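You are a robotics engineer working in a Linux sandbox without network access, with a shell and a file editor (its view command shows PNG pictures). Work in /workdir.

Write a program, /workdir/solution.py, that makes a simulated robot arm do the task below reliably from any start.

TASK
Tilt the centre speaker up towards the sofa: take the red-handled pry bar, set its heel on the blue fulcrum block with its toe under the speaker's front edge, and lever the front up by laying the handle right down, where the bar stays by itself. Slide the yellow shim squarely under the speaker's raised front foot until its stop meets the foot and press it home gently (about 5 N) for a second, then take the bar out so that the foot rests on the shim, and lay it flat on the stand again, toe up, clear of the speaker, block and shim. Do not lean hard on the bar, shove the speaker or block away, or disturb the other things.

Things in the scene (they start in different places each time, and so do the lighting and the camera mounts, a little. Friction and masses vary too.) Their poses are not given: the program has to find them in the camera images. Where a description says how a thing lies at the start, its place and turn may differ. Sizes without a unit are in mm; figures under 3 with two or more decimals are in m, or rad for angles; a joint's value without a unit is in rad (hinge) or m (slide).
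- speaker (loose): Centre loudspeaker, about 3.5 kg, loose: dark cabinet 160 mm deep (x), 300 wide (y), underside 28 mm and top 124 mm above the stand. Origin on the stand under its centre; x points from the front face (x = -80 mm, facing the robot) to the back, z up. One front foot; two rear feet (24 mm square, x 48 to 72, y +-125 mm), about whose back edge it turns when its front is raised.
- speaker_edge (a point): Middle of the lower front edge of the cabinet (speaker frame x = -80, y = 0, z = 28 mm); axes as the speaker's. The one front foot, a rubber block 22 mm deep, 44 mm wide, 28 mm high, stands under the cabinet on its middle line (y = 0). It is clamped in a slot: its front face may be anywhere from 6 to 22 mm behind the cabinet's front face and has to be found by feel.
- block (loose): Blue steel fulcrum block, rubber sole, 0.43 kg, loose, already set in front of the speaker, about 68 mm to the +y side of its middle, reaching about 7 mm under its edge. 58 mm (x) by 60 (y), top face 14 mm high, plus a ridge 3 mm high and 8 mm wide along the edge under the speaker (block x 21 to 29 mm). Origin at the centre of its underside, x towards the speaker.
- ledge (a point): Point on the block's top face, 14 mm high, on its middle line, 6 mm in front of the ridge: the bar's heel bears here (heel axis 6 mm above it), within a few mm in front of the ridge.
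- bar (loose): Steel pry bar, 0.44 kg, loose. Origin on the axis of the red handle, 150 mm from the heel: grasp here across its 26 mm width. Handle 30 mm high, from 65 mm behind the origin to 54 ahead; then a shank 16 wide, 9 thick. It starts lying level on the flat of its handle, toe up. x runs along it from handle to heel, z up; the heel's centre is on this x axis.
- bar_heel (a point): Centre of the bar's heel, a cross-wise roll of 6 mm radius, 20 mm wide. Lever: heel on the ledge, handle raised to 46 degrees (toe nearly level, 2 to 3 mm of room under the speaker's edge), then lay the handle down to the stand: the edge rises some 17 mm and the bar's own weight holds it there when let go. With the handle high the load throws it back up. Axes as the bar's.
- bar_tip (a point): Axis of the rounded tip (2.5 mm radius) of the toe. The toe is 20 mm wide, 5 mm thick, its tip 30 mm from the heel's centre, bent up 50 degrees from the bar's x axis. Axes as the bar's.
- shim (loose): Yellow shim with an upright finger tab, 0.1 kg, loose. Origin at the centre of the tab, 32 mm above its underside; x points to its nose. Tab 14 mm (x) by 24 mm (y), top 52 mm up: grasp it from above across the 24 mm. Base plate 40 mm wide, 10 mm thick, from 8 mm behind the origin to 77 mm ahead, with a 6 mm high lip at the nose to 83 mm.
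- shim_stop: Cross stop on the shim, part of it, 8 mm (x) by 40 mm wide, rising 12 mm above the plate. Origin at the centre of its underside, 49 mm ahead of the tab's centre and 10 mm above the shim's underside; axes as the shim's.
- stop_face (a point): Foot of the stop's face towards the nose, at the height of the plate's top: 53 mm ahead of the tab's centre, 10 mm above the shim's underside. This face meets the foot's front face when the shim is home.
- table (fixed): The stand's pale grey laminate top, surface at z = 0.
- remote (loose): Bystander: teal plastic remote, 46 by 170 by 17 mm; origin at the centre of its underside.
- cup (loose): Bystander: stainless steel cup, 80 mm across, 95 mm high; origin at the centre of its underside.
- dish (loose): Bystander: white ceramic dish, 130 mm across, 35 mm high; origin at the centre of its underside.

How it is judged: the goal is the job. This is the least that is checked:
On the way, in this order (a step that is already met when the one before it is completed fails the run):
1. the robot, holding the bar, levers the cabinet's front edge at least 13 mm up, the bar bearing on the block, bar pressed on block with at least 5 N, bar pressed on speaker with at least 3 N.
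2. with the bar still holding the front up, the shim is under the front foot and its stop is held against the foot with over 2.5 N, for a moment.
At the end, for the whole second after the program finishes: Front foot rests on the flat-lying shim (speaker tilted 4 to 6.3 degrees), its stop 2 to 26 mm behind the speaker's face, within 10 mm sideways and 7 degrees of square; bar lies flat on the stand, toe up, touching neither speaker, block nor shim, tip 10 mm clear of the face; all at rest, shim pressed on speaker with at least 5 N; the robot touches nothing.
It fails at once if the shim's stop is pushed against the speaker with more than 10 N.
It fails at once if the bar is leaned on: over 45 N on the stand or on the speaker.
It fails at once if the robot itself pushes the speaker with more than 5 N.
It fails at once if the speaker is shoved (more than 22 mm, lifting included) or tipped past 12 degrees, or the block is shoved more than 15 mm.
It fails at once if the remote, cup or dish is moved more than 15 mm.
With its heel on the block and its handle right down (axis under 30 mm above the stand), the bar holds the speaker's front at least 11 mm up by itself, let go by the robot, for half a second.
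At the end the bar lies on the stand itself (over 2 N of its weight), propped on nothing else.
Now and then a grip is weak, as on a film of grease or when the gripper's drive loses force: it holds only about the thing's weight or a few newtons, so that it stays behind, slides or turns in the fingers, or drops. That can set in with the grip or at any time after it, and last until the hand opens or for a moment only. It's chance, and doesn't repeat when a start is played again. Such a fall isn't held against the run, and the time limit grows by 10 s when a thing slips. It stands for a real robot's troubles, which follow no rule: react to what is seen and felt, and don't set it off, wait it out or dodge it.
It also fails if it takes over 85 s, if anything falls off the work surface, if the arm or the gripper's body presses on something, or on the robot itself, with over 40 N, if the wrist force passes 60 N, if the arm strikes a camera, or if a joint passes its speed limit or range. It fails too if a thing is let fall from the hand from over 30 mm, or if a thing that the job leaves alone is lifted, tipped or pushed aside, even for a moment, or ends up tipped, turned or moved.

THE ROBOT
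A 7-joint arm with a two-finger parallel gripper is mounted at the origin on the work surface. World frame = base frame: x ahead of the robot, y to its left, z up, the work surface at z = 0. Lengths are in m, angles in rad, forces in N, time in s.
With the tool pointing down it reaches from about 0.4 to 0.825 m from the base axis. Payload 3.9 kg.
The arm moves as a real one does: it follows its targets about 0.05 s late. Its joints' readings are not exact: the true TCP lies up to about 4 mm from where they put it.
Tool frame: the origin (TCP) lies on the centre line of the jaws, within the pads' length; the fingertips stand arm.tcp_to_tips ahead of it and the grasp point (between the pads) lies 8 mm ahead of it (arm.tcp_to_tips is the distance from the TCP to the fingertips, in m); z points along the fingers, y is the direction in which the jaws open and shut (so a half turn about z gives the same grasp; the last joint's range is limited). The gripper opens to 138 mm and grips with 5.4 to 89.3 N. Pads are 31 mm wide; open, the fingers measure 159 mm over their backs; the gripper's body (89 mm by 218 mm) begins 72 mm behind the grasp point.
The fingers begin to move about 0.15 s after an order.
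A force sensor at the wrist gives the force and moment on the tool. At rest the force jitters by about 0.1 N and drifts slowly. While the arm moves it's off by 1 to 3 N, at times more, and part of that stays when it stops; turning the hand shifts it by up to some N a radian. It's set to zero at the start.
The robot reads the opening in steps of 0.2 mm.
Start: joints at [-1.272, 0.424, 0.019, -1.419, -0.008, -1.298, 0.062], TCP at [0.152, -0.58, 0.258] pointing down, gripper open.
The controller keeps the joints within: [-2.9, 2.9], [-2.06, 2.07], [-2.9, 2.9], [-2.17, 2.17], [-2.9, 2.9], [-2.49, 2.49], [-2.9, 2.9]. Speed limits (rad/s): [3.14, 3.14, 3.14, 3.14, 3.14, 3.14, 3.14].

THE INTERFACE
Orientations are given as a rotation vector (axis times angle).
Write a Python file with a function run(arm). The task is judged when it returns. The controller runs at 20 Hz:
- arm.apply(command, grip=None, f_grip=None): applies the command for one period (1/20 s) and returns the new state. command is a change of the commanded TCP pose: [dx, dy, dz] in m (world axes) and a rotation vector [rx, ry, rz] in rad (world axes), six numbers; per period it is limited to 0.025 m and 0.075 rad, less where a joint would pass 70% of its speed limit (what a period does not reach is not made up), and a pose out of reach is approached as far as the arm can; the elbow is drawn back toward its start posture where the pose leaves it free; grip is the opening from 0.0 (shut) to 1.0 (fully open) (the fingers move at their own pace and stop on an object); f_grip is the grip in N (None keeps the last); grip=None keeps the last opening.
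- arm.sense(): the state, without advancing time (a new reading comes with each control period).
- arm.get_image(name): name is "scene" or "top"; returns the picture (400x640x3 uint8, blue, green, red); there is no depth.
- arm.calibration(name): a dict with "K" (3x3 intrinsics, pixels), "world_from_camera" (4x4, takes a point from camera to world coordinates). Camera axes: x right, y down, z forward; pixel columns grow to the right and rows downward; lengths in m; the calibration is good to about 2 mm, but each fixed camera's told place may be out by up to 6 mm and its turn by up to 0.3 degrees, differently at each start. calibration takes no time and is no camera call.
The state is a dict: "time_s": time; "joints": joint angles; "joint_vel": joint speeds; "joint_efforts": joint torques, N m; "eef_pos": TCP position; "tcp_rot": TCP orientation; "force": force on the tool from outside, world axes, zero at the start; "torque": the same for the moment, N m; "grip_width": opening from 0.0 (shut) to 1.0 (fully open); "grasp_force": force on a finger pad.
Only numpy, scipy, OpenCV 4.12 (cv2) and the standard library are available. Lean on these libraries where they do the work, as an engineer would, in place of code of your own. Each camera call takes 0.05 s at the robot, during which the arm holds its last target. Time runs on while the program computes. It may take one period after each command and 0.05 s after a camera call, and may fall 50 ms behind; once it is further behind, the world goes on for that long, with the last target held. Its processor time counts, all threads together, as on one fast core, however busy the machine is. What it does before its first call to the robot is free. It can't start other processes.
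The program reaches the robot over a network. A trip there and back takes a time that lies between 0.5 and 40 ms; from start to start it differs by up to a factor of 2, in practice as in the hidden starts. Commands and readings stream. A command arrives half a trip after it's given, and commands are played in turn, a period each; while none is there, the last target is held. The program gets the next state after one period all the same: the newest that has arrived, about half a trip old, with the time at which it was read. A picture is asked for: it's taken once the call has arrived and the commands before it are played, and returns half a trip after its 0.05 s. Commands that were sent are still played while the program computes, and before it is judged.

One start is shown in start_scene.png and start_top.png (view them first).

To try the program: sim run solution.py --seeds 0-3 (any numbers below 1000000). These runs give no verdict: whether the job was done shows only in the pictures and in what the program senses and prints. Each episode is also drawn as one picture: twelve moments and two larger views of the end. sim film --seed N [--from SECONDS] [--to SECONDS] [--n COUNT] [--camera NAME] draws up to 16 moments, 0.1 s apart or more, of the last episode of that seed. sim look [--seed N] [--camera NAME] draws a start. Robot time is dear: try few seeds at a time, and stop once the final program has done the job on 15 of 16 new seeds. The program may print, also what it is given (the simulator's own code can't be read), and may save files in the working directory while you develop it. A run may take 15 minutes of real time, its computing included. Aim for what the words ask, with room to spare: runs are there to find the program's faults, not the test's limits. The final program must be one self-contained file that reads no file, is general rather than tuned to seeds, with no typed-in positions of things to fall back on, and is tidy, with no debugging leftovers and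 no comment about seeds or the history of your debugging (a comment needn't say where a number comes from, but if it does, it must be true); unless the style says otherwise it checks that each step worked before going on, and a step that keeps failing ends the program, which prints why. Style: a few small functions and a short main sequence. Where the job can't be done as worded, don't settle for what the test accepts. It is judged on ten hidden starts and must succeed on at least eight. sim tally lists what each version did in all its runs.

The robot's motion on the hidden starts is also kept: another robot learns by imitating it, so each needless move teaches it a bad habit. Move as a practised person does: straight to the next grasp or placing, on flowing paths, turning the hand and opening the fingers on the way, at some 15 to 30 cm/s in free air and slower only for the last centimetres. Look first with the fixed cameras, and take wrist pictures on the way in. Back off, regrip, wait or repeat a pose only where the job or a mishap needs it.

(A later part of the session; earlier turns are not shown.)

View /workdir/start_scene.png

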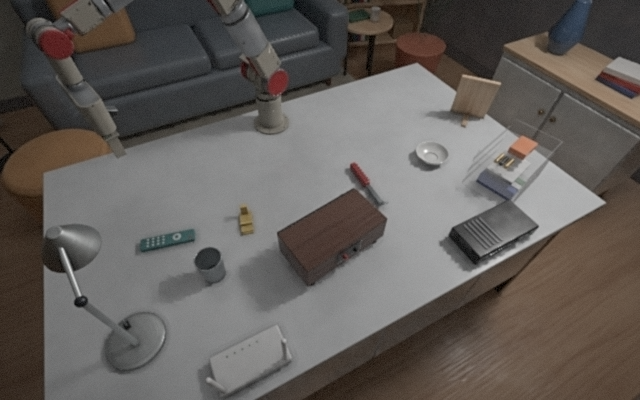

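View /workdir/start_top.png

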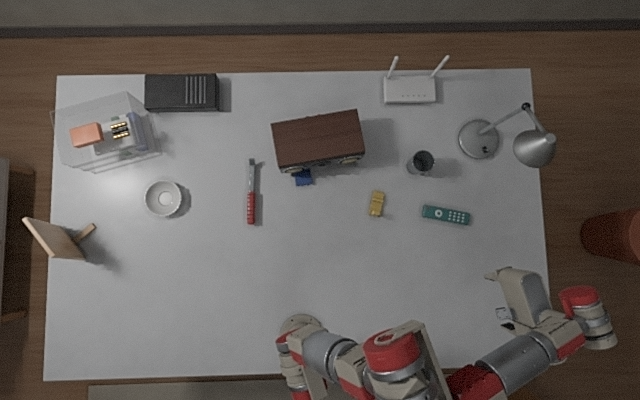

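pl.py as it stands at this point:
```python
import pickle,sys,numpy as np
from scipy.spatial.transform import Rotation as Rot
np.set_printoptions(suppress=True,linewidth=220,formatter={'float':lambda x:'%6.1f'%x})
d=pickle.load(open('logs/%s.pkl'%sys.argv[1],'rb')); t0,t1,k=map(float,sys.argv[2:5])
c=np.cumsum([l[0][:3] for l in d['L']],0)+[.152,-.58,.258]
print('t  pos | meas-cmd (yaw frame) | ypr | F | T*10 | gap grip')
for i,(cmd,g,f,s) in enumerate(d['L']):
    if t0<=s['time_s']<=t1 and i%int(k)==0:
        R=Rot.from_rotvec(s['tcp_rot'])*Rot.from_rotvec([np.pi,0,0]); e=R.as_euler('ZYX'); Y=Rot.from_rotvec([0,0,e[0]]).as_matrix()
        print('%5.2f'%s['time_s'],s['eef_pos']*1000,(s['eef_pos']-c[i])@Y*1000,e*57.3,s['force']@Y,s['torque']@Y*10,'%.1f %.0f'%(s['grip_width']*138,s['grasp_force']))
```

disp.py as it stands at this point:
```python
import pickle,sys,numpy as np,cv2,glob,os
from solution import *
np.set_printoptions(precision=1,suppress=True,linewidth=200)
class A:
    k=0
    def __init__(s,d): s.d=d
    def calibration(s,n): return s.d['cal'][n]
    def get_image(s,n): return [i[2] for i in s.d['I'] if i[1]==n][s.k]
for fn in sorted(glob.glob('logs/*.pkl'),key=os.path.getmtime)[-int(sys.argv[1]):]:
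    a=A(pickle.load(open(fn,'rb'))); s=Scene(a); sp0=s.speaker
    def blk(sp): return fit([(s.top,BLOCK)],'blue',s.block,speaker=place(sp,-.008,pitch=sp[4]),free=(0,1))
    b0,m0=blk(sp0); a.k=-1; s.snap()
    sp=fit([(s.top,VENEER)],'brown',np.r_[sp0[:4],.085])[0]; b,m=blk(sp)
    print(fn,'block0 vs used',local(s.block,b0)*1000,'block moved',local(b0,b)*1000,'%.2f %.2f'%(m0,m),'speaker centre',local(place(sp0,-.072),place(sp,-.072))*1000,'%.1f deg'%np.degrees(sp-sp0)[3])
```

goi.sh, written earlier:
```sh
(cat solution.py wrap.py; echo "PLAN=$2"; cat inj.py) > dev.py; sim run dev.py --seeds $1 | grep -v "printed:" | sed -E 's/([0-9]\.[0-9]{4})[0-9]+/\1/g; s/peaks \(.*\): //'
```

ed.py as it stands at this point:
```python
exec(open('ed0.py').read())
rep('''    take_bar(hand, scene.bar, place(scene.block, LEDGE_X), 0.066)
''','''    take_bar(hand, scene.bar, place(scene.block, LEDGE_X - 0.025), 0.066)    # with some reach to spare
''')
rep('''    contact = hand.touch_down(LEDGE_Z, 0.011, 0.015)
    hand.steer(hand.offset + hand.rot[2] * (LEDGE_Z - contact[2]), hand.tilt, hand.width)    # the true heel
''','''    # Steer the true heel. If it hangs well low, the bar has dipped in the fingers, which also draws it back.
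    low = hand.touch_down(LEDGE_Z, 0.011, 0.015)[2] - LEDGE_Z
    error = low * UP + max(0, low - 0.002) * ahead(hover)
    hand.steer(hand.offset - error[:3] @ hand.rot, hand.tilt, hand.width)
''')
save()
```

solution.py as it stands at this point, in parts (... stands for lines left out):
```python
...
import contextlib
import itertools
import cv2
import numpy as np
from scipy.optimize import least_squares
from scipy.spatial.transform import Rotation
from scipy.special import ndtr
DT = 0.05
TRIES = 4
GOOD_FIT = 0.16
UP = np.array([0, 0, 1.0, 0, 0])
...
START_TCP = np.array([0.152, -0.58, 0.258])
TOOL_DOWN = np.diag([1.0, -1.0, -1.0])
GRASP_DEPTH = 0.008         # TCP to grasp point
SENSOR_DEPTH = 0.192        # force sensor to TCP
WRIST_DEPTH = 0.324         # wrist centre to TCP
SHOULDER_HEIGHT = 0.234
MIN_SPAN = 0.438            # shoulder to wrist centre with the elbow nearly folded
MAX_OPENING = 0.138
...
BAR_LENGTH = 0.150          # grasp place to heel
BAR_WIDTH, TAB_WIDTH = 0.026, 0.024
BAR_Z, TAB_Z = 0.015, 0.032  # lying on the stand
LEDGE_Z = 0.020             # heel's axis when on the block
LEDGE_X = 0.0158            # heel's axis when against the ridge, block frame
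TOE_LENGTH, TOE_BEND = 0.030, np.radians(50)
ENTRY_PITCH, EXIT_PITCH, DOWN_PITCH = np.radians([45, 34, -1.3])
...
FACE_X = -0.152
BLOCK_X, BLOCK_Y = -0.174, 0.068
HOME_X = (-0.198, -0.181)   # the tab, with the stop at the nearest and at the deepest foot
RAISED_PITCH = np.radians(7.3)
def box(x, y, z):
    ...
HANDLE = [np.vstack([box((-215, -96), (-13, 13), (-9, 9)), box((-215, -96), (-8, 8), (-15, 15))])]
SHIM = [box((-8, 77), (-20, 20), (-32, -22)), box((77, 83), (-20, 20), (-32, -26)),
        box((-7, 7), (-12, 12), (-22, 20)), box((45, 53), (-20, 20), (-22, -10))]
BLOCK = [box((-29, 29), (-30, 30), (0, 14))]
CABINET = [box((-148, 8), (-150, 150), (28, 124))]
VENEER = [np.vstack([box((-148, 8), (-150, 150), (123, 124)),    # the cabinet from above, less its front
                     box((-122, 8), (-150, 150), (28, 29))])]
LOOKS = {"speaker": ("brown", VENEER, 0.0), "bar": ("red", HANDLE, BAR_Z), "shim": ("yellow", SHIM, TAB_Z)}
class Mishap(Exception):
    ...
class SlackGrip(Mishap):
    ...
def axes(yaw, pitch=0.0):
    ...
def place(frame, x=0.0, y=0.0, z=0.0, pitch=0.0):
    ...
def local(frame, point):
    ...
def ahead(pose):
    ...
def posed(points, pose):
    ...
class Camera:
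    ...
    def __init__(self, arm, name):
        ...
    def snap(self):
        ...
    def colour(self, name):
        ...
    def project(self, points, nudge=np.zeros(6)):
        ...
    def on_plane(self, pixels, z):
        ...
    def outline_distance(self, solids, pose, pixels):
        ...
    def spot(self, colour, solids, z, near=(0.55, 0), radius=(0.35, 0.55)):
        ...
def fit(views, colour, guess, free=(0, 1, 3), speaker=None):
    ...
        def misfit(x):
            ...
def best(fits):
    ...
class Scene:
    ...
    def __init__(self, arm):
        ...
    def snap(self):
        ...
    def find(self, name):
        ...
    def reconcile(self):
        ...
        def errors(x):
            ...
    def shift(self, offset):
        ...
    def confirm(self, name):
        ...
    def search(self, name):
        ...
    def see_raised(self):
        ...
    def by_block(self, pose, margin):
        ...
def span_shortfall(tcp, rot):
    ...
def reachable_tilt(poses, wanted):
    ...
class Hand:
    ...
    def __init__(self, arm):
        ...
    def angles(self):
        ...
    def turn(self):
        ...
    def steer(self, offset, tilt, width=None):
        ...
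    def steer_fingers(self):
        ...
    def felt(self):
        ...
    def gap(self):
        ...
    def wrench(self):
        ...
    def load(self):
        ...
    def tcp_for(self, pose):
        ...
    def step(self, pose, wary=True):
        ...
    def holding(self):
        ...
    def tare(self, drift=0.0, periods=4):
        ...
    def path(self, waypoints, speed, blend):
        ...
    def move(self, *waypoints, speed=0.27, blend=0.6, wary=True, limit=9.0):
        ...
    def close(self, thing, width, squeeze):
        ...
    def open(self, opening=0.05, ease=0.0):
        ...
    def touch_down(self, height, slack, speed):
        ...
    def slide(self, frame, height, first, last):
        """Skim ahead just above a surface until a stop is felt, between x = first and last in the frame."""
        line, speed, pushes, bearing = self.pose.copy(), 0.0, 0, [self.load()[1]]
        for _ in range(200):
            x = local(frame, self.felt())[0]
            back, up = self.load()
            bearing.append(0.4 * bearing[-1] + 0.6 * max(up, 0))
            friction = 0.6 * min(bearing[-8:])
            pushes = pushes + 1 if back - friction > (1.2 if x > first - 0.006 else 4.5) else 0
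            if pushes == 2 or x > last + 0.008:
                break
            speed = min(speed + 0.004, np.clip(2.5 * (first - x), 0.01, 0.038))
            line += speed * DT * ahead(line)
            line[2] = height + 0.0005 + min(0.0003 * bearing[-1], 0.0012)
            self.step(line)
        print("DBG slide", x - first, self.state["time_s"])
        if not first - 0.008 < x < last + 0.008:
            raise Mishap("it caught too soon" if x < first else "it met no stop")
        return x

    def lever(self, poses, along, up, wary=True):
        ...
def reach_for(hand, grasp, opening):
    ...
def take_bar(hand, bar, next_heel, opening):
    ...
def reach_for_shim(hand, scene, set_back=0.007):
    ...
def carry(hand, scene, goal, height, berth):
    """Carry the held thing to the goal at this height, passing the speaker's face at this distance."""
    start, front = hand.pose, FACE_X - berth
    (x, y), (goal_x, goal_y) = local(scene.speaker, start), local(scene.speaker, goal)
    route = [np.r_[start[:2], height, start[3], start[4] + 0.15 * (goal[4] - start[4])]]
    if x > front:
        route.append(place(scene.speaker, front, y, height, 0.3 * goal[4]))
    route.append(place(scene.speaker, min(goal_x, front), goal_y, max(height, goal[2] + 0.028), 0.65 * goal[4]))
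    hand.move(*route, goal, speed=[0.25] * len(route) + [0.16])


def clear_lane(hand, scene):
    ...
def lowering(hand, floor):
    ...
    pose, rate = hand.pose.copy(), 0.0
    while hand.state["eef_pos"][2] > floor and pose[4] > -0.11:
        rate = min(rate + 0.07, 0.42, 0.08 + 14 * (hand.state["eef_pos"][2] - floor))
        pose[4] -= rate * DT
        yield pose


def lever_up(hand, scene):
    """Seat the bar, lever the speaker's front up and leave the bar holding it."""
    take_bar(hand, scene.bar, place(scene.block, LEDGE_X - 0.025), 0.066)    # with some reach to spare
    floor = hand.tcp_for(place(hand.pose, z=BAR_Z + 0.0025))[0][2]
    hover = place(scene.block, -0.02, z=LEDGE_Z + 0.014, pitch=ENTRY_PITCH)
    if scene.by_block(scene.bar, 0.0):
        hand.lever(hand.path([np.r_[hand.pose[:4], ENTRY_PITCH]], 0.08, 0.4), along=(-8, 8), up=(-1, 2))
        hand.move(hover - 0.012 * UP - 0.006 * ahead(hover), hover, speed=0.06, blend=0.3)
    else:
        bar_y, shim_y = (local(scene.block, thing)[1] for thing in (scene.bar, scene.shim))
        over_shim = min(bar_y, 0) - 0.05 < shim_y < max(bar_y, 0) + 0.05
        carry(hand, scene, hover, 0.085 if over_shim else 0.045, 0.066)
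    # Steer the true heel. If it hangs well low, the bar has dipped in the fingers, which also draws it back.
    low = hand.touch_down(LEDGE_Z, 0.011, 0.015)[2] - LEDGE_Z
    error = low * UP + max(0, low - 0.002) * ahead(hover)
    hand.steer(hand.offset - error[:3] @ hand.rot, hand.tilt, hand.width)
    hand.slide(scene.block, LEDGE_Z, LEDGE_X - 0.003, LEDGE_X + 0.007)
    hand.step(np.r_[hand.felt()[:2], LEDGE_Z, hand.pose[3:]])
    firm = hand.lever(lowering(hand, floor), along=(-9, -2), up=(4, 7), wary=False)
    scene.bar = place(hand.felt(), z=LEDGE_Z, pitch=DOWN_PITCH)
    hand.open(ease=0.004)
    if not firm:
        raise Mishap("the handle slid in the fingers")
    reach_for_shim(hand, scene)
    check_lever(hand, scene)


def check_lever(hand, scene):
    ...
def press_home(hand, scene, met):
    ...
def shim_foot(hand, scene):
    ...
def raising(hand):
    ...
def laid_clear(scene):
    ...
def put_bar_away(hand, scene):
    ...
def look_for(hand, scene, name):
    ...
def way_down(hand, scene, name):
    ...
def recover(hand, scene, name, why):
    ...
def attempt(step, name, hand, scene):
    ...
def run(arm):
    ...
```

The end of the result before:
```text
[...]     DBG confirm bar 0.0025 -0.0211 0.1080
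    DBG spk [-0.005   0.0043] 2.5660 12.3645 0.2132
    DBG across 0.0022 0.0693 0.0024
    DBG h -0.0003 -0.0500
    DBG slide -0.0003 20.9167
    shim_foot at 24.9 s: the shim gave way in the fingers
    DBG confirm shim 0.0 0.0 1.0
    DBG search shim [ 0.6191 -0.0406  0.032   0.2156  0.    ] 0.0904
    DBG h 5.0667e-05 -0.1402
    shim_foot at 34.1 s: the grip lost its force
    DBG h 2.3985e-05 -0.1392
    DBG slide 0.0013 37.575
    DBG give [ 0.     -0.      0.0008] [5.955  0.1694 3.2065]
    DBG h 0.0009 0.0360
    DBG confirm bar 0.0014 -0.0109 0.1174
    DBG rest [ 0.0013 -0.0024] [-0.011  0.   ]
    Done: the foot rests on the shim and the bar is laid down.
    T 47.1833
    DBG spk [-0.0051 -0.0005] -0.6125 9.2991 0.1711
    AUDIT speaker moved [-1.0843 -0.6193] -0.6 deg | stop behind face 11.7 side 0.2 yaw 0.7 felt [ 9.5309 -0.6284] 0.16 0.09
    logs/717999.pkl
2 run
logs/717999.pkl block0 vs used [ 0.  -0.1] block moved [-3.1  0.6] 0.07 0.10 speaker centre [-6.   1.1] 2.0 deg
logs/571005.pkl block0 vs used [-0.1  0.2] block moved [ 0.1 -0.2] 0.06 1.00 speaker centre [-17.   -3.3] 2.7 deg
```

```bash
cd /workdir && python3 pl.py 571005 3.8 12.5 2; sim film --seed 12 --from 6 --to 13 --n 12 --camera top
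```

```text
t  pos | meas-cmd (yaw frame) | ypr | F | T*10 | gap grip
 3.82 [ 548.7 -207.1   26.0] [  -3.4    1.6   -2.0] [  24.6    0.3    0.3] [  -0.6   -0.2   -0.5] [   0.6   -0.0   -0.1] 50.2 0
 3.92 [ 551.4 -204.6   26.6] [   0.2    2.8   -1.4] [  24.9    0.1    0.2] [   0.7    0.1   -0.4] [   0.2   -0.2   -0.2] 36.5 0
 4.02 [ 554.1 -203.6   26.9] [   3.0    2.5   -1.1] [  25.7   -0.1    0.1] [   1.0   -0.9    0.1] [  -0.6    1.0    1.8] 25.8 69
 4.12 [ 554.1 -203.0   26.9] [   3.2    3.1   -1.2] [  25.1   -0.1    0.2] [   0.0   -0.7   -1.1] [   0.4    0.4   -0.1] 26.0 69
 4.22 [ 554.2 -203.7   27.2] [   3.0    2.4   -2.8] [  25.6   -0.0    0.1] [   0.8   -0.3   -4.5] [   1.3    0.0    3.2] 25.8 70
 4.32 [ 552.2 -205.3   30.5] [   0.4    1.5   -6.3] [  25.2    0.8    0.3] [   1.0    1.1   -5.7] [   0.6    0.5    0.0] 25.8 70
 4.42 [ 549.6 -207.5   37.3] [  -1.8   -1.7  -11.6] [  24.5    2.3    0.4] [  -0.0   -0.9   -5.2] [  -0.3    0.8   -0.1] 25.8 70
 4.52 [ 546.5 -206.1   48.4] [   0.5   -6.3  -14.2] [  23.3    4.3    0.4] [   1.3   -3.5   -4.5] [  -1.9    0.1    0.0] 25.8 70
 4.62 [ 538.4 -196.9   60.7] [   6.1   -8.0  -12.2] [  21.3    6.3    0.4] [   1.1   -0.3   -4.7] [   1.1   -2.9   -0.3] 25.8 70
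 4.72 [ 529.1 -185.3   71.7] [  15.5  -11.4   -6.8] [  18.3    7.4   -0.0] [   2.7   -3.7   -3.0] [  -2.1   -4.3   -0.0] 25.8 70
 4.82 [ 509.0 -168.7   76.0] [  17.8   -8.0   -5.3] [  13.9    8.6    0.0] [   1.3    0.2   -4.5] [   1.4   -1.4   -0.3] 25.8 70
 4.92 [ 487.7 -154.9   78.6] [  17.4   -7.0   -5.1] [   9.5    9.7    0.1] [   1.2   -0.3   -4.9] [  -0.1   -1.9   -0.2] 25.8 70
 5.02 [ 467.8 -141.1   81.4] [  17.0   -6.2   -4.8] [   4.6   10.6    0.1] [   0.7    0.2   -4.3] [   0.1   -2.2   -0.3] 25.8 70
 5.12 [ 450.0 -126.4   84.2] [  15.2   -5.8   -4.7] [  -0.0   11.6    0.1] [  -2.4   -1.9   -4.6] [   0.2   -2.2   -0.2] 25.8 70
 5.22 [ 436.6 -111.1   87.2] [  12.0   -7.6   -4.7] [  -4.0   12.7    0.0] [  -2.5   -0.0   -5.0] [   0.1   -2.1   -0.1] 25.8 70
 5.32 [ 429.4  -95.6   90.6] [   8.9  -12.7   -4.8] [  -6.9   13.7   -0.0] [  -1.9   -2.2   -4.7] [  -1.7   -2.8   -0.1] 25.8 70
 5.42 [ 425.5  -74.6   93.2] [   3.6  -15.5   -6.1] [  -8.1   15.1   -0.1] [  -2.0    0.0   -6.7] [   0.2   -4.1   -0.1] 25.8 70
 5.52 [ 426.7  -50.5   98.5] [   0.7  -16.0   -4.9] [  -8.4   16.3   -0.1] [  -1.0   -0.2   -3.2] [  -0.2   -3.5   -0.1] 25.8 70
 5.62 [ 433.5  -26.2  103.8] [   3.0  -15.6   -3.6] [  -8.4   17.0   -0.1] [  -0.1   -1.3   -6.8] [   0.6   -5.9   -0.1] 25.8 70
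 5.72 [ 437.7   -1.6  108.1] [   2.6  -15.3   -3.4] [  -8.4   18.2   -0.1] [  -0.1   -1.2   -5.5] [   0.3   -5.4   -0.2] 25.8 70
 5.82 [ 442.6   22.8  112.0] [   2.9  -15.1   -3.4] [  -8.4   19.4   -0.0] [  -0.1    0.0   -3.6] [   0.4   -6.1   -0.2] 25.8 70
 5.92 [ 447.4   47.0  116.0] [   3.0  -15.1   -3.5] [  -8.3   20.5   -0.0] [   0.2   -0.3   -3.7] [   0.4   -6.4   -0.3] 25.8 70
 6.02 [ 452.3   71.3  119.8] [   3.2  -15.0   -3.6] [  -8.4   21.7   -0.0] [  -0.0   -1.0   -4.6] [   0.2   -6.9   -0.2] 25.8 70
 6.12 [ 457.1   95.6  123.6] [   3.3  -14.9   -3.8] [  -8.4   22.9   -0.0] [  -0.4   -2.2   -2.4] [   0.3   -7.4   -0.3] 25.8 70
 6.22 [ 462.1  119.9  127.4] [   3.4  -14.9   -3.9] [  -8.4   24.1   -0.0] [  -1.1    1.0   -2.2] [   0.4   -7.7   -0.3] 25.8 70
 6.32 [ 467.0  144.1  131.1] [   3.5  -14.8   -4.0] [  -8.4   25.2   -0.0] [  -1.1   -1.1   -5.1] [   0.3   -8.2   -0.2] 25.8 70
 6.42 [ 472.1  168.2  134.9] [   2.8  -13.3   -3.9] [  -8.3   26.5   -0.0] [   0.0   -1.2   -6.3] [   0.3   -8.6   -0.3] 25.8 70
 6.52 [ 477.3  191.5  138.4] [  -0.3   -7.9   -3.7] [  -7.9   28.2   -0.1] [  -0.7   -1.1   -4.7] [   1.0   -9.2   -0.4] 25.8 70
 6.62 [ 484.5  210.0  141.6] [  -4.6    0.1   -3.0] [  -6.7   30.9    0.6] [  -0.1    0.6   -4.4] [   2.2  -10.0    1.0] 25.8 70
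 6.72 [ 496.7  215.7  143.0] [  -5.7    2.8   -3.0] [  -7.5   34.4   -0.0] [  -0.8    0.6   -1.5] [   1.7  -10.7   -0.9] 25.8 70
 6.82 [ 510.8  214.4  142.3] [  -4.0    2.5   -4.2] [  -7.0   38.1   -0.0] [   0.6   -0.4   -3.5] [   0.3  -13.6    0.1] 25.8 70
 6.92 [ 522.7  210.4  140.9] [  -0.5    0.0   -5.4] [  -7.7   41.3   -0.3] [   1.4    2.3   -2.5] [   1.0  -14.1   -0.7] 25.8 70
 7.02 [ 531.2  203.0  140.0] [   4.9   -6.0   -6.3] [  -8.5   43.1   -0.5] [   2.4    1.6   -2.5] [   3.0  -11.7   -2.4] 25.8 70
 7.12 [ 533.1  200.6  141.3] [   6.4   -8.1   -5.0] [  -9.6   43.9   -1.4] [   1.8   -2.4   -4.3] [  -0.9  -16.1    1.6] 25.8 70
 7.22 [ 530.7  206.2  143.4] [   3.0   -3.0   -2.1] [  -8.5   44.4   -0.6] [  -1.0   -0.3   -2.6] [   0.8  -13.9   -0.3] 25.8 70
 7.32 [ 529.2  210.0  143.3] [   1.0    0.5   -0.7] [  -7.9   44.6   -0.3] [  -0.4   -0.8   -4.2] [   0.7  -15.1   -0.3] 25.8 70
 7.42 [ 528.0  213.3  143.0] [  -0.7    3.6    0.5] [  -7.5   44.7   -0.1] [   0.6   -0.6   -3.6] [   0.8  -14.5   -0.9] 25.8 70
 7.52 [ 527.9  213.6  142.4] [  -0.7    4.0    1.4] [  -7.0   44.8    0.3] [   0.4   -0.2   -3.7] [   0.5  -14.8   -0.4] 25.8 70
 7.62 [ 529.1  210.5  141.3] [   0.7    1.0    1.8] [  -7.6   44.8    0.0] [  -0.6   -0.8   -2.8] [  -0.2  -14.3    0.3] 25.8 70
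 7.72 [ 530.0  208.6  140.4] [   1.9   -0.7    2.5] [  -7.4   44.9    0.4] [  -1.6    0.2   -0.4] [   3.3   -6.6   -0.1] 25.8 70
 7.82 [ 530.0  209.0  140.2] [   1.6   -0.4   -1.9] [  -7.6   44.9    0.4] [  -1.6    0.7   -0.5] [   2.4   -8.1   -0.7] 25.8 70
 7.92 [ 529.5  210.4  139.9] [   0.0    1.0   -2.1] [  -8.2   44.8   -0.2] [  -0.7   -0.6   -2.0] [   0.5  -11.9   -0.5] 25.8 70
 8.02 [ 529.1  210.6  140.0] [  -2.2    1.1   -1.4] [  -8.2   44.9   -0.3] [  -0.1   -0.2   -3.6] [   1.3  -14.3   -0.9] 25.8 70
 8.12 [ 530.1  209.2  140.6] [  -3.6   -0.1   -0.8] [  -7.6   45.2    0.0] [  -2.6   -0.1   -1.9] [   0.9   -7.7   -0.5] 25.8 70
 8.22 [ 532.8  208.9  141.1] [  -4.3   -0.0   -0.4] [  -7.6   45.3   -0.0] [  -3.7    0.9   -3.0] [   0.1   -5.1   -0.2] 25.8 70
 8.32 [ 538.2  208.1  140.6] [  -2.7   -0.1   -0.7] [  -7.7   45.0   -0.0] [  -2.3   -0.8   -2.8] [   0.6   -7.2   -0.4] 25.8 70
 8.42 [ 542.4  207.3  140.6] [  -2.2   -0.4   -0.7] [  -7.8   45.0   -0.0] [  -2.5   -0.3   -2.4] [   0.5   -6.9   -0.3] 25.8 70
 8.52 [ 546.6  206.7  140.6] [  -1.8   -0.4   -0.7] [  -7.8   45.0   -0.0] [  -2.5   -0.6   -3.6] [   0.4   -7.3   -0.2] 25.8 70
 8.62 [ 550.6  206.0  140.5] [  -1.5   -0.5   -0.7] [  -7.9   44.9   -0.1] [  -3.0   -0.4   -3.3] [   0.5   -7.4   -0.1] 25.8 70
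 8.72 [ 554.4  205.6  140.5] [  -1.4   -0.4   -0.7] [  -7.9   44.9   -0.1] [  -2.6   -0.2   -3.5] [   0.3   -7.3   -0.2] 25.8 70
 8.82 [ 557.9  205.1  140.4] [  -0.8   -0.4   -0.7] [  -7.9   44.9   -0.1] [  -2.2    0.1   -2.6] [   0.4   -7.8   -0.3] 25.8 70
 8.92 [ 560.3  204.8  140.5] [  -0.4   -0.4   -0.7] [  -7.9   44.9   -0.1] [  -2.8   -0.9   -3.2] [   0.3   -8.2   -0.1] 25.8 70
 9.02 [ 562.1  204.6  140.5] [  -0.1   -0.4   -0.7] [  -7.9   44.9   -0.1] [  -1.9   -0.3   -2.9] [   0.3   -8.4   -0.2] 25.8 70
 9.12 [ 562.7  204.2  140.3] [   0.9   -0.1    0.4] [  -7.8   44.9   -0.0] [  -2.2   -0.3   -2.5] [   1.7   -7.6   -0.1] 25.8 70
 9.22 [ 562.0  205.1  138.8] [   2.1    0.7    0.6] [  -8.3   44.7   -0.2] [  -3.2   -1.6    8.5] [  -0.7    1.2    0.7] 25.8 70
 9.32 [ 559.2  205.8  136.9] [   3.0    1.0    0.4] [  -8.4   43.4   -0.0] [  -2.9   -1.7    6.5] [  -1.5    2.3    0.4] 25.8 70
 9.42 [ 554.6  206.6  133.4] [   3.1    1.2    1.0] [  -8.5   41.4    0.1] [  -5.3   -1.3    5.0] [  -1.3    2.6   -0.0] 25.8 70
 9.52 [ 549.4  207.9  129.3] [   2.4    1.9    1.1] [  -8.6   39.0   -0.2] [  -3.8   -1.7    4.7] [  -4.1    2.0   -0.4] 25.8 70
 9.62 [ 544.7  208.5  125.3] [   2.1    1.7    1.5] [  -8.6   36.6   -0.1] [  -3.2   -1.8    4.7] [  -3.0    2.2    0.1] 25.8 70
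 9.72 [ 540.1  209.3  121.0] [   1.6    2.0    1.7] [  -8.6   34.2   -0.1] [  -3.7   -2.2    3.8] [  -3.6    1.7   -0.5] 25.8 70
 9.82 [ 535.6  210.0  116.5] [   1.1    2.0    2.2] [  -8.6   31.9   -0.1] [  -4.4   -1.4    4.1] [  -2.9    1.6   -0.6] 25.8 70
 9.92 [ 531.4  210.6  111.9] [   0.6    2.0    2.3] [  -8.6   29.5   -0.1] [  -5.1   -2.3    4.2] [  -2.6    1.1   -0.6] 25.8 70
10.02 [ 527.3  211.3  107.0] [   0.0    2.1    2.6] [  -8.6   27.2   -0.1] [  -4.8   -2.1    4.9] [  -3.0    0.6   -0.8] 25.8 70
10.12 [ 523.4  211.8  102.0] [  -0.5    2.2    2.7] [  -8.5   24.8   -0.1] [  -4.0   -2.3    3.8] [  -3.9    1.9   -1.2] 25.8 70
10.22 [ 519.7  212.3   96.7] [  -1.1    2.2    2.9] [  -8.5   22.5   -0.1] [  -4.9   -2.3    4.1] [  -4.5    2.9   -1.2] 25.8 70
10.32 [ 516.3  213.0   91.3] [  -1.6    2.4    2.8] [  -8.5   20.1   -0.1] [  -3.5   -2.6    5.2] [  -5.3    3.5   -2.0] 25.8 70
10.42 [ 513.4  213.6   85.9] [  -1.9    2.6    2.8] [  -8.6   17.7   -0.1] [  -5.2   -2.3    5.9] [  -5.3    5.3   -2.3] 25.8 70
10.52 [ 510.4  214.2   80.3] [  -2.5    2.7    2.7] [  -8.6   15.4   -0.1] [  -6.0   -2.6    5.5] [  -6.1    5.8   -2.9] 25.8 70
10.62 [ 507.6  214.7   74.5] [  -3.2    2.9    2.6] [  -8.6   13.0   -0.1] [  -6.2   -3.2    5.4] [  -7.0    6.4   -3.3] 25.8 70
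10.72 [ 505.1  215.2   68.6] [  -3.8    3.2    2.3] [  -8.6   10.6   -0.1] [  -6.7   -4.6    6.9] [  -7.4    6.8   -4.0] 25.8 70
10.82 [ 502.8  215.7   62.7] [  -4.5    3.7    2.1] [  -8.6    8.3   -0.1] [  -5.2   -4.1    6.1] [  -7.8    7.1   -4.6] 25.8 70
10.92 [ 500.7  216.0   56.5] [  -5.1    3.8    1.8] [  -8.6    5.9   -0.0] [  -7.7   -4.3    5.8] [  -8.7    7.2   -5.2] 25.8 70
11.02 [ 498.8  216.5   50.2] [  -5.9    4.1    1.3] [  -8.7    3.6   -0.0] [  -6.2   -4.2    6.6] [  -9.7    7.2   -5.8] 25.8 70
11.12 [ 497.2  216.8   44.3] [  -6.8    4.5    0.2] [  -8.6    1.4   -0.0] [  -6.9   -4.6    5.2] [  -9.3    7.2   -6.0] 25.8 70
11.22 [ 495.5  218.2   38.8] [  -8.2    6.0   -1.1] [  -8.5   -0.3    0.0] [  -7.2   -3.1    1.8] [  -5.9    8.2   -5.6] 25.8 70
11.32 [ 495.3  218.2   34.9] [  -8.1    5.9   -1.9] [  -8.4   -1.7    0.0] [  -8.4   -2.6    2.6] [  -5.5    7.4   -4.1] 25.8 70
11.42 [ 495.2  218.6   32.2] [  -8.1    6.1   -2.4] [  -8.4   -2.7    0.1] [  -8.1   -2.8    2.8] [  -5.3    7.5   -4.3] 25.8 70
11.52 [ 495.1  218.6   31.0] [  -8.0    6.2   -2.4] [  -8.3   -3.4    0.1] [  -8.5   -3.4   10.6] [  -5.5   12.9   -3.4] 25.8 70
11.62 [ 495.1  218.7   30.6] [  -7.9    6.4   -2.5] [  -8.2   -4.0    0.1] [  -8.1   -2.6    8.8] [  -4.7   14.4   -1.8] 25.8 70
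11.72 [ 495.2  218.9   30.1] [  -7.8    6.6   -2.2] [  -8.1   -4.6    0.1] [  -8.8   -2.0   10.5] [  -4.6   14.5   -1.6] 25.8 70
11.82 [ 495.2  219.2   29.6] [  -3.8    6.9   -2.5] [  -8.1   -5.2    0.1] [  -6.8   -2.4    8.8] [  -4.9   11.1   -1.7] 25.8 70
11.92 [ 495.2  220.0   29.4] [  -3.9    7.7   -2.6] [  -8.0   -5.7    0.3] [  -0.7    0.6   -0.1] [   0.0    4.0   -0.1] 25.8 70
12.02 [ 497.7  217.6   30.2] [  -1.1    5.6   -1.9] [  -7.9   -6.1    0.3] [   1.9   -1.0    0.4] [   0.3    0.8   -0.2] 40.5 0
12.12 [ 498.3  213.6   30.7] [   0.1    1.8   -1.9] [  -8.1   -6.3    0.1] [   0.0   -0.2   -0.1] [   0.1    1.5   -0.1] 48.8 0
12.22 [ 499.2  211.1   32.5] [   1.7   -0.6   -3.2] [  -8.2   -6.4    0.1] [  -0.2   -1.1   -1.3] [   0.2    1.7   -0.1] 53.0 0
12.32 [ 498.6  208.1   38.0] [   2.6   -3.6   -6.6] [  -8.4   -6.5    0.0] [   0.5   -0.8   -0.5] [   0.2    1.2   -0.3] 55.6 0
12.42 [ 493.7  207.7   49.2] [   0.1   -4.9  -11.2] [  -8.2   -6.2   -0.2] [  -0.3    0.5   -1.9] [   0.7    1.0   -0.0] 55.9 0
picture: /workdir/pics/part_2_12.png
```

View /workdir/pics/part_2_12.png

```bash
cd /workdir && cat > v2.py <<'E'
import pickle,sys,numpy as np,cv2
from solution import *
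np.set_printoptions(precision=4,suppress=True,linewidth=200)
class A:
    k=0
    def __init__(s,d): s.d=d
    def calibration(s,n): return s.d['cal'][n]
    def get_image(s,n): return [i[2] for i in s.d['I'] if i[1]==n][s.k]
d=pickle.load(open('logs/%s.pkl'%sys.argv[1],'rb')); a=A(d); s=Scene(a)
print('spk',s.speaker,'block',s.block,local(s.speaker,s.block),'bar',s.bar,'shim',s.shim)
print([(i[0],i[1]) for i in d['I']])
out=[]
for t,n,im in d['I']:
    if n!='top': continue
    im=cv2.resize(im,None,fx=5,fy=5,interpolation=cv2.INTER_CUBIC)
    for solids,p in((BLOCK,s.block),(VENEER,s.speaker)):
        for so in solids:
            c=(s.top.project(posed(so,p))+.5)*5-.5
            cv2.polylines(im,[cv2.convexHull(c.astype(np.int32))],True,(0,255,0),1)
    u,v=(s.top.project(s.block[:3])*5).astype(int)
    out.append(im[v-250:v+250,u-250:u+250])
cv2.imwrite('pics/z.png',np.hstack(out[:4]))
E
python3 v2.py 571005
```

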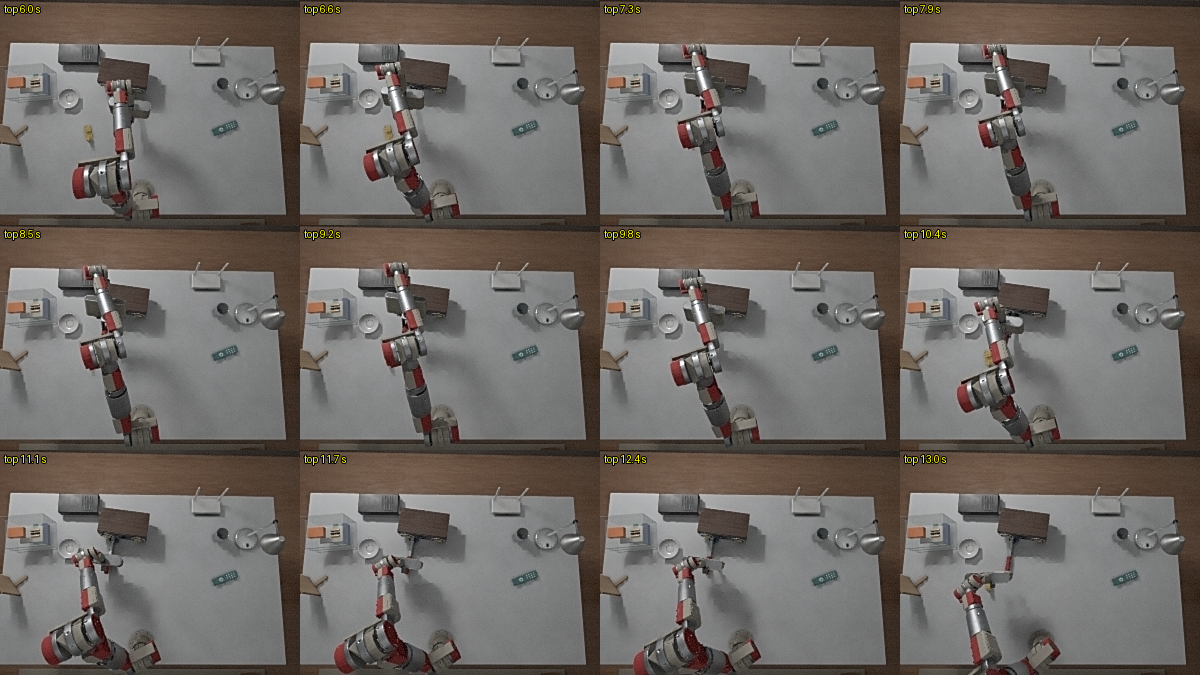

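```text
spk [ 0.806   0.1076  0.     -0.1362  0.    ] block [ 0.6426  0.1939  0.     -0.1362  0.    ] [-0.1736  0.0634] bar [ 0.6887 -0.1444  0.015   0.4316  0.    ] shim [0.34   0.3371 0.032  0.2488 0.    ]
[(0.0583, 'top'), (0.1167, 'scene'), (14.1833, 'top'), (14.2417, 'scene'), (15.3167, 'scene'), (28.775, 'top'), (28.8417, 'scene'), (29.8583, 'scene'), (43.9667, 'top'), (44.025, 'scene'), (45.125, 'scene'), (48.4917, 'top'), (48.55, 'scene')]
```

View /workdir/pics/z.png

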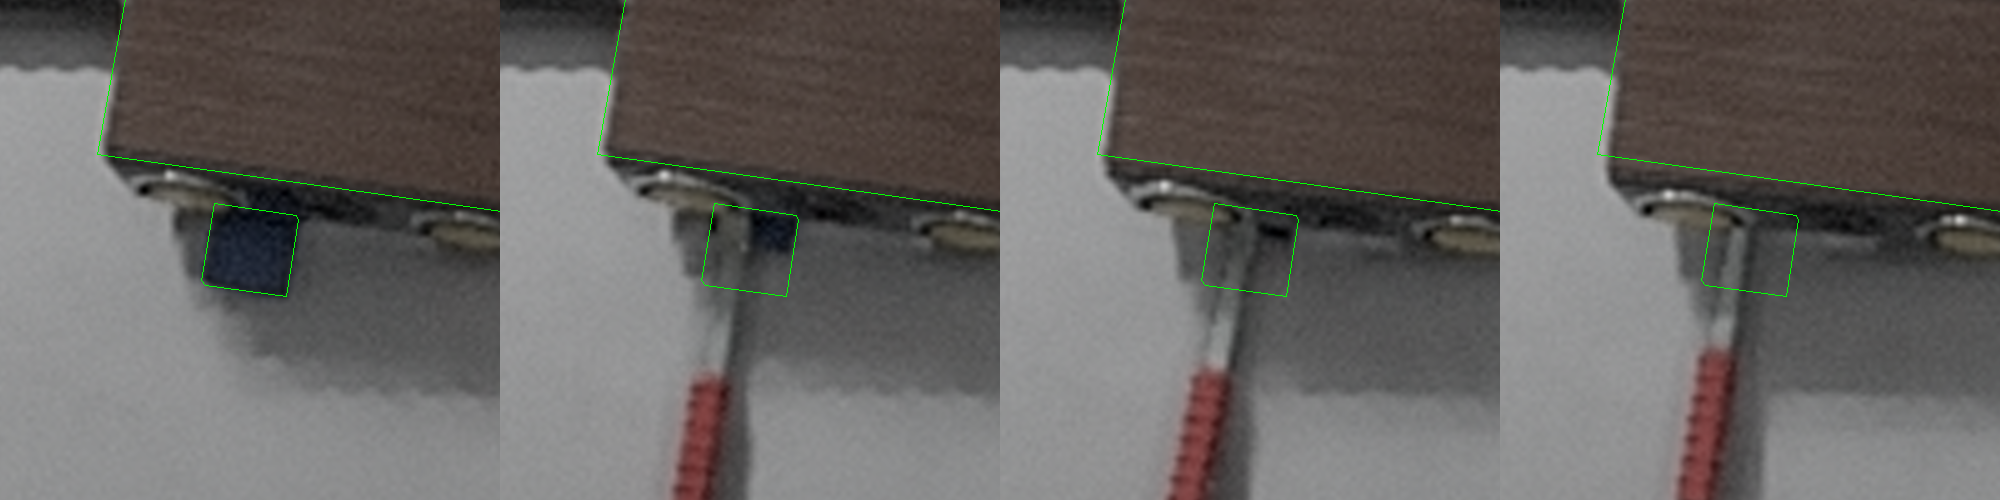

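```bash
cd /workdir && python3 pl.py 571005 6.6 8.3 1; python3 - <<'E'
import pickle,numpy as np
np.set_printoptions(precision=2,suppress=True,linewidth=200)
d=pickle.load(open('/workdir/logs/571005.pkl','rb'))
for l in d['L'][100:260:6]: print(l[3]['time_s'],l[3]['joints'])
E
```

```text
t  pos | meas-cmd (yaw frame) | ypr | F | T*10 | gap grip
 6.62 [ 484.5  210.0  141.6] [  -4.6    0.1   -3.0] [  -6.7   30.9    0.6] [  -0.1    0.6   -4.4] [   2.2  -10.0    1.0] 25.8 70
 6.67 [ 490.3  213.5  142.4] [  -5.2    1.4   -3.0] [  -7.4   32.5    0.1] [  -0.7   -0.8   -3.5] [   1.2  -10.2   -1.0] 25.8 70
 6.72 [ 496.7  215.7  143.0] [  -5.7    2.8   -3.0] [  -7.5   34.4   -0.0] [  -0.8    0.6   -1.5] [   1.7  -10.7   -0.9] 25.8 70
 6.77 [ 503.6  216.1  142.9] [  -5.4    3.4   -3.4] [  -7.2   36.3    0.0] [   0.4    1.4   -2.3] [   2.1  -11.5   -1.3] 25.8 70
 6.82 [ 510.8  214.4  142.3] [  -4.0    2.5   -4.2] [  -7.0   38.1   -0.0] [   0.6   -0.4   -3.5] [   0.3  -13.6    0.1] 25.8 70
 6.87 [ 517.1  212.8  141.6] [  -2.5    1.7   -4.8] [  -7.4   39.9   -0.2] [   0.3    0.3   -3.0] [   0.8  -13.7   -0.6] 25.8 70
 6.92 [ 522.7  210.4  140.9] [  -0.5    0.0   -5.4] [  -7.7   41.3   -0.3] [   1.4    2.3   -2.5] [   1.0  -14.1   -0.7] 25.8 70
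 6.97 [ 527.4  207.1  140.3] [   2.1   -2.5   -6.0] [  -8.1   42.4   -0.4] [   2.6    2.4   -3.6] [   1.1  -14.4   -0.7] 25.8 70
 7.02 [ 531.2  203.0  140.0] [   4.9   -6.0   -6.3] [  -8.5   43.1   -0.5] [   2.4    1.6   -2.5] [   3.0  -11.7   -2.4] 25.8 70
 7.07 [ 532.9  199.8  140.7] [   6.6   -8.9   -5.6] [  -9.4   43.6   -1.2] [   3.0   -2.5   -3.3] [  -1.2  -14.7    1.5] 25.8 70
 7.12 [ 533.1  200.6  141.3] [   6.4   -8.1   -5.0] [  -9.6   43.9   -1.4] [   1.8   -2.4   -4.3] [  -0.9  -16.1    1.6] 25.8 70
 7.17 [ 531.9  203.6  142.2] [   4.6   -5.3   -4.1] [  -9.1   44.3   -1.0] [  -1.5   -0.6   -4.8] [   1.1  -14.3   -0.7] 25.8 70
 7.22 [ 530.7  206.2  143.4] [   3.0   -3.0   -2.1] [  -8.5   44.4   -0.6] [  -1.0   -0.3   -2.6] [   0.8  -13.9   -0.3] 25.8 70
 7.27 [ 529.9  208.1  143.6] [   1.9   -1.3   -1.2] [  -8.2   44.5   -0.4] [  -1.3   -0.8   -3.4] [   0.4  -14.0   -0.2] 25.8 70
 7.32 [ 529.2  210.0  143.3] [   1.0    0.5   -0.7] [  -7.9   44.6   -0.3] [  -0.4   -0.8   -4.2] [   0.7  -15.1   -0.3] 25.8 70
 7.37 [ 528.6  211.7  143.2] [   0.1    2.1    0.0] [  -7.7   44.6   -0.2] [  -0.0   -0.9   -3.8] [   0.6  -14.5   -0.3] 25.8 70
 7.42 [ 528.0  213.3  143.0] [  -0.7    3.6    0.5] [  -7.5   44.7   -0.1] [   0.6   -0.6   -3.6] [   0.8  -14.5   -0.9] 25.8 70
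 7.47 [ 527.7  214.3  142.8] [  -1.1    4.6    1.0] [  -7.3   44.8    0.1] [  -0.3    0.5   -3.7] [   1.6  -13.9   -1.5] 25.8 70
 7.52 [ 527.9  213.6  142.4] [  -0.7    4.0    1.4] [  -7.0   44.8    0.3] [   0.4   -0.2   -3.7] [   0.5  -14.8   -0.4] 25.8 70
 7.57 [ 528.4  212.1  141.9] [  -0.1    2.5    1.6] [  -7.1   44.8    0.3] [   0.6    0.0   -3.6] [   1.1  -14.4   -0.6] 25.8 70
 7.62 [ 529.1  210.5  141.3] [   0.7    1.0    1.8] [  -7.6   44.8    0.0] [  -0.6   -0.8   -2.8] [  -0.2  -14.3    0.3] 25.8 70
 7.67 [ 529.9  209.3  140.5] [   1.7   -0.0    1.8] [  -7.7   44.8    0.1] [   0.1   -1.1   -3.4] [   0.3  -12.1   -0.2] 25.8 70
 7.72 [ 530.0  208.6  140.4] [   1.9   -0.7    2.5] [  -7.4   44.9    0.4] [  -1.6    0.2   -0.4] [   3.3   -6.6   -0.1] 25.8 70
 7.77 [ 529.9  208.8  140.2] [   1.8   -0.6   -0.3] [  -7.5   44.9    0.5] [  -1.8    0.2   -0.1] [   2.6   -7.5   -0.8] 25.8 70
 7.82 [ 530.0  209.0  140.2] [   1.6   -0.4   -1.9] [  -7.6   44.9    0.4] [  -1.6    0.7   -0.5] [   2.4   -8.1   -0.7] 25.8 70
 7.87 [ 529.8  209.4  140.2] [   1.0    0.1   -1.8] [  -7.8   44.9    0.2] [  -0.6   -0.4   -0.6] [   0.6   -9.8   -0.0] 25.8 70
 7.92 [ 529.5  210.4  139.9] [   0.0    1.0   -2.1] [  -8.2   44.8   -0.2] [  -0.7   -0.6   -2.0] [   0.5  -11.9   -0.5] 25.8 70
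 7.97 [ 529.3  211.1  139.8] [  -1.2    1.6   -1.9] [  -8.5   44.8   -0.5] [  -0.3    0.7   -3.2] [   0.2  -14.3   -1.3] 25.8 70
 8.02 [ 529.1  210.6  140.0] [  -2.2    1.1   -1.4] [  -8.2   44.9   -0.3] [  -0.1   -0.2   -3.6] [   1.3  -14.3   -0.9] 25.8 70
 8.07 [ 529.3  209.4  140.2] [  -3.1   -0.0   -1.0] [  -7.6   45.1    0.0] [  -2.0   -0.9   -1.9] [   0.7  -11.1    0.6] 25.8 70
 8.12 [ 530.1  209.2  140.6] [  -3.6   -0.1   -0.8] [  -7.6   45.2    0.0] [  -2.6   -0.1   -1.9] [   0.9   -7.7   -0.5] 25.8 70
 8.17 [ 531.1  209.0  141.1] [  -4.3   -0.1   -0.4] [  -7.6   45.3   -0.0] [  -4.0    0.0   -2.4] [   0.3   -4.4   -0.4] 25.8 70
 8.22 [ 532.8  208.9  141.1] [  -4.3   -0.0   -0.4] [  -7.6   45.3   -0.0] [  -3.7    0.9   -3.0] [   0.1   -5.1   -0.2] 25.8 70
 8.27 [ 535.6  208.6  140.8] [  -3.4    0.0   -0.5] [  -7.7   45.1   -0.0] [  -1.6   -0.6   -3.0] [   0.6   -7.1   -0.5] 25.8 70
5.4167 [-0.1   0.45 -0.   -1.87  0.01 -1.08  0.03]
5.7167 [ 0.    0.47  0.04 -1.81  0.04 -1.18  0.16]
6.0167 [ 0.09  0.51  0.08 -1.71  0.08 -1.29  0.28]
6.3167 [ 0.17  0.57  0.12 -1.58  0.12 -1.4   0.39]
6.6167 [ 0.22  0.67  0.17 -1.4   0.15 -1.55  0.47]
6.9167 [ 0.17  0.85  0.23 -1.13  0.16 -1.81  0.5 ]
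7.2167 [ 0.16  0.9   0.24 -1.06  0.17 -1.88  0.52]
7.5167 [ 0.16  0.9   0.25 -1.06  0.17 -1.89  0.51]
7.8167 [ 0.15  0.9   0.25 -1.06  0.17 -1.88  0.51]
8.1167 [ 0.15  0.91  0.25 -1.06  0.17 -1.89  0.51]
8.4167 [ 0.15  0.93  0.26 -1.01  0.16 -1.92  0.52]
8.7167 [ 0.14  0.95  0.27 -0.96  0.15 -1.94  0.52]
9.0167 [ 0.14  0.97  0.28 -0.93  0.14 -1.96  0.53]
9.3167 [ 0.14  0.95  0.27 -0.97  0.14 -1.92  0.53]
9.6167 [ 0.17  0.85  0.23 -1.13  0.13 -1.73  0.5 ]
9.9167 [ 0.2   0.77  0.19 -1.29  0.12 -1.55  0.49]
10.2167 [ 0.25  0.69  0.15 -1.44  0.1  -1.36  0.5 ]
10.5167 [ 0.3   0.63  0.11 -1.57  0.08 -1.17  0.52]
10.8167 [ 0.37  0.58  0.07 -1.7   0.05 -0.98  0.55]
11.1167 [ 0.45  0.55  0.02 -1.82  0.   -0.79  0.61]
11.4167 [ 0.51  0.55 -0.02 -1.88 -0.02 -0.67  0.65]
11.7167 [ 0.54  0.55 -0.05 -1.9  -0.04 -0.63  0.67]
12.0167 [ 0.56  0.54 -0.07 -1.92 -0.05 -0.59  0.68]
12.3167 [ 0.56  0.53 -0.08 -1.92 -0.05 -0.6   0.67]
12.6167 [ 0.59  0.44 -0.09 -1.91 -0.05 -0.71  0.67]
12.9167 [ 0.69  0.34 -0.07 -1.96 -0.07 -0.75  0.69]
13.2167 [ 0.84  0.27 -0.04 -2.04 -0.11 -0.72  0.74]
```

```bash
cd /workdir && cat > ed.py <<'E'
exec(open('ed0.py').read())
between('''    # Steer the true heel. If it hangs''','''    hand.slide(scene.block''','''    set_heel_down(hand, hover)
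''')
rep('''def lever_up(hand, scene):''','''def set_heel_down(hand, hover):
    """Lower the heel on to the block, and from then on steer it where it has been felt to be."""
    low = hand.touch_down(LEDGE_Z, 0.012, 0.015)[2] - LEDGE_Z
    if low > 0.0045:
        # The bar has dipped in the fingers, which draws the heel back to the block's very edge.
        dip = (low - 0.002) / (BAR_LENGTH * np.cos(ENTRY_PITCH))
        hand.steer(axes(0, dip) @ hand.offset, hand.tilt - dip, hand.width)
        hand.move(hand.pose + 0.004 * UP, hover - 0.007 * UP, speed=0.04, blend=0.3)
        low = hand.touch_down(LEDGE_Z, 0.007, 0.015)[2] - LEDGE_Z
    hand.steer(hand.offset - low * hand.rot[2], hand.tilt, hand.width)


def lever_up(hand, scene):''')
rep("speed=[0.25] * len(route) + [0.16])","speed=[0.25] * len(route) + [0.1])")
rep('''            friction = 0.6 * min(bearing[-8:])
''','''            friction = 0.6 * min(bearing[-8:])
            DBG.append(round(back - friction, 1)) if x < first - 0.006 else 0
''')
rep('''        for _ in range(200):
''','''        DBG = []
        for _ in range(200):
''')
rep('''x - first, self.state["time_s"])''','''x - first, self.state["time_s"], *DBG)''')
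save()
E
python3 ed.py; sh goi.sh 12 "{'571005':[('lever_up','carry','deg>35','soft',3)]}"; sh goi.sh 2 "{'489420':[('lever_up','carry','deg>35','soft',3)]}"; python3 disp.py 2
```

```text
seed 12: ran (40.42 s, 0.34 s of it while the program computed)
  {'wrist_N': 27.18, 'joint_speed': 0.44}
    INJECT lever_up carry soft 3 6.6583
    DBG h 0.0107 -0.0018
    DBG h 0.0030 -0.0840
    DBG slide 0.0147 11.9583 -0.8 -0.1 0.9 0.9 0.9 0.5 0.8 -1.1 -2.6 -4.6 -4.3 -3.7 -2.9 -2.2 -1.1 -0.2 1.2 1.3 1.4 1.3 1.2 1.2
    DBG give [-0.0013 -0.0016  0.012 ] [-9.1446 -1.5786 16.0584]
    DBG confirm bar 0.0050 -0.0065 0.1105
    DBG spk [-0.0053  0.0034] 2.5958 11.2924 0.2509
    DBG across 0.0034 0.0654 0.0043
    DBG h -0.0003 -0.1384
    DBG slide 0.0091 24.6 -2.9 -2.4 -3.3 -3.7 -3.9 -4.2 -4.7 -2.4 -2.3 -2.8 -2.6 -2.6 -2.7 -2.8 -3.4 -3.2 -3.3 -3.4 -3.4 -3.2 -3.3 -3.2 -3.4 -3.3 -3.2 -3.3 -3.3 -3.3 -3.1 -3.2
    DBG give [ 0.      0.0008 -0.    ] [1.1787 0.5796 0.0191]
    DBG h 0.0007 -0.0002
    DBG confirm bar 0.0012 0.0061 0.1229
    DBG rest [ 0.0006 -0.0001] [0.0061 0.    ]
    Done: the foot rests on the shim and the bar is laid down.
    T 36.0083
    DBG spk [-0.003  -0.0017] -0.8251 6.8436 0.2399
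    AUDIT speaker moved [ 0.9977 -1.3684] -0.9 deg | stop behind face 18.8 side 2.9 yaw 1.1 felt [14.9124  3.6034] 0.23 0.09
    logs/571005.pkl
seed 12 drawn, picture: /workdir/pics/film_69_12.png
1 run
seed 2: ran (40.83 s, 0.32 s of it while the program computed)
  {'wrist_N': 15.59, 'joint_speed': 0.44}
    INJECT lever_up carry soft 3 6.6583
    lever_up at 7.1 s: the hand met something on its way
    DBG confirm bar 0.0067 -0.0042 0.1104
    DBG h -0.0023 0.1797
    DBG slide 0.0006 16.375 -1.8 -1.9 -2.1 -1.8 -1.6 -1.7 -0.6 -0.2 -0.4 -0.8 -0.3 -0.3 -0.1 -0.2 -0.2 -0.4 -0.8 -0.2 -0.6 -0.6 -0.3
    DBG give [ 0.     -0.0001  0.0044] [-8.1118 -0.5293  8.1776]
    DBG confirm bar 0.0057 -0.0122 0.1120
    DBG spk [-0.0062  0.004 ] 2.4427 9.9305 0.1837
    DBG across 0.0037 0.0734 0.0041
    DBG h -8.6891e-05 -0.1400
    DBG slide 0.0063 27.475 -3.8 -4.0 -5.1 -5.1 -5.0 -4.9 -4.4 -3.5 -1.9 -2.5 -2.6 -2.5 -2.5 -2.5 -2.4 -2.2 -2.3 -2.2 -2.1 -2.1 -2.2 -2.2 -2.4 -2.5 -2.7 -2.8 -2.7 -2.6 -2.5
    DBG give [0.     0.     0.0001] [ 2.7031 -0.087   1.1022]
    DBG h 0.0006 0.2095
    DBG confirm bar 0.0027 -0.0142 0.1141
    DBG rest [ 0.0027 -0.0017] [-0.0143  0.    ]
    Done: the foot rests on the shim and the bar is laid down.
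    T 37.1417
    DBG spk [-0.0037 -0.0008] -0.5463 5.8544 0.1493
    AUDIT speaker moved [ 0.1682 -0.8228] -0.5 deg | stop behind face 19.4 side -1.1 yaw 0.5 felt [13.0826 -0.0613] 0.14 0.12
    logs/489420.pkl
seed 2 drawn, picture: /workdir/pics/film_70_2.png
1 run
logs/571005.pkl block0 vs used [-0.1  0.2] block moved [7.2 3.7] 0.06 0.10 speaker centre [-4.2 -0.1] 1.7 deg
logs/489420.pkl block0 vs used [-0.1  0.3] block moved [-4.1  0.1] 0.06 0.07 speaker centre [-5.9  0.8] 1.9 deg
```

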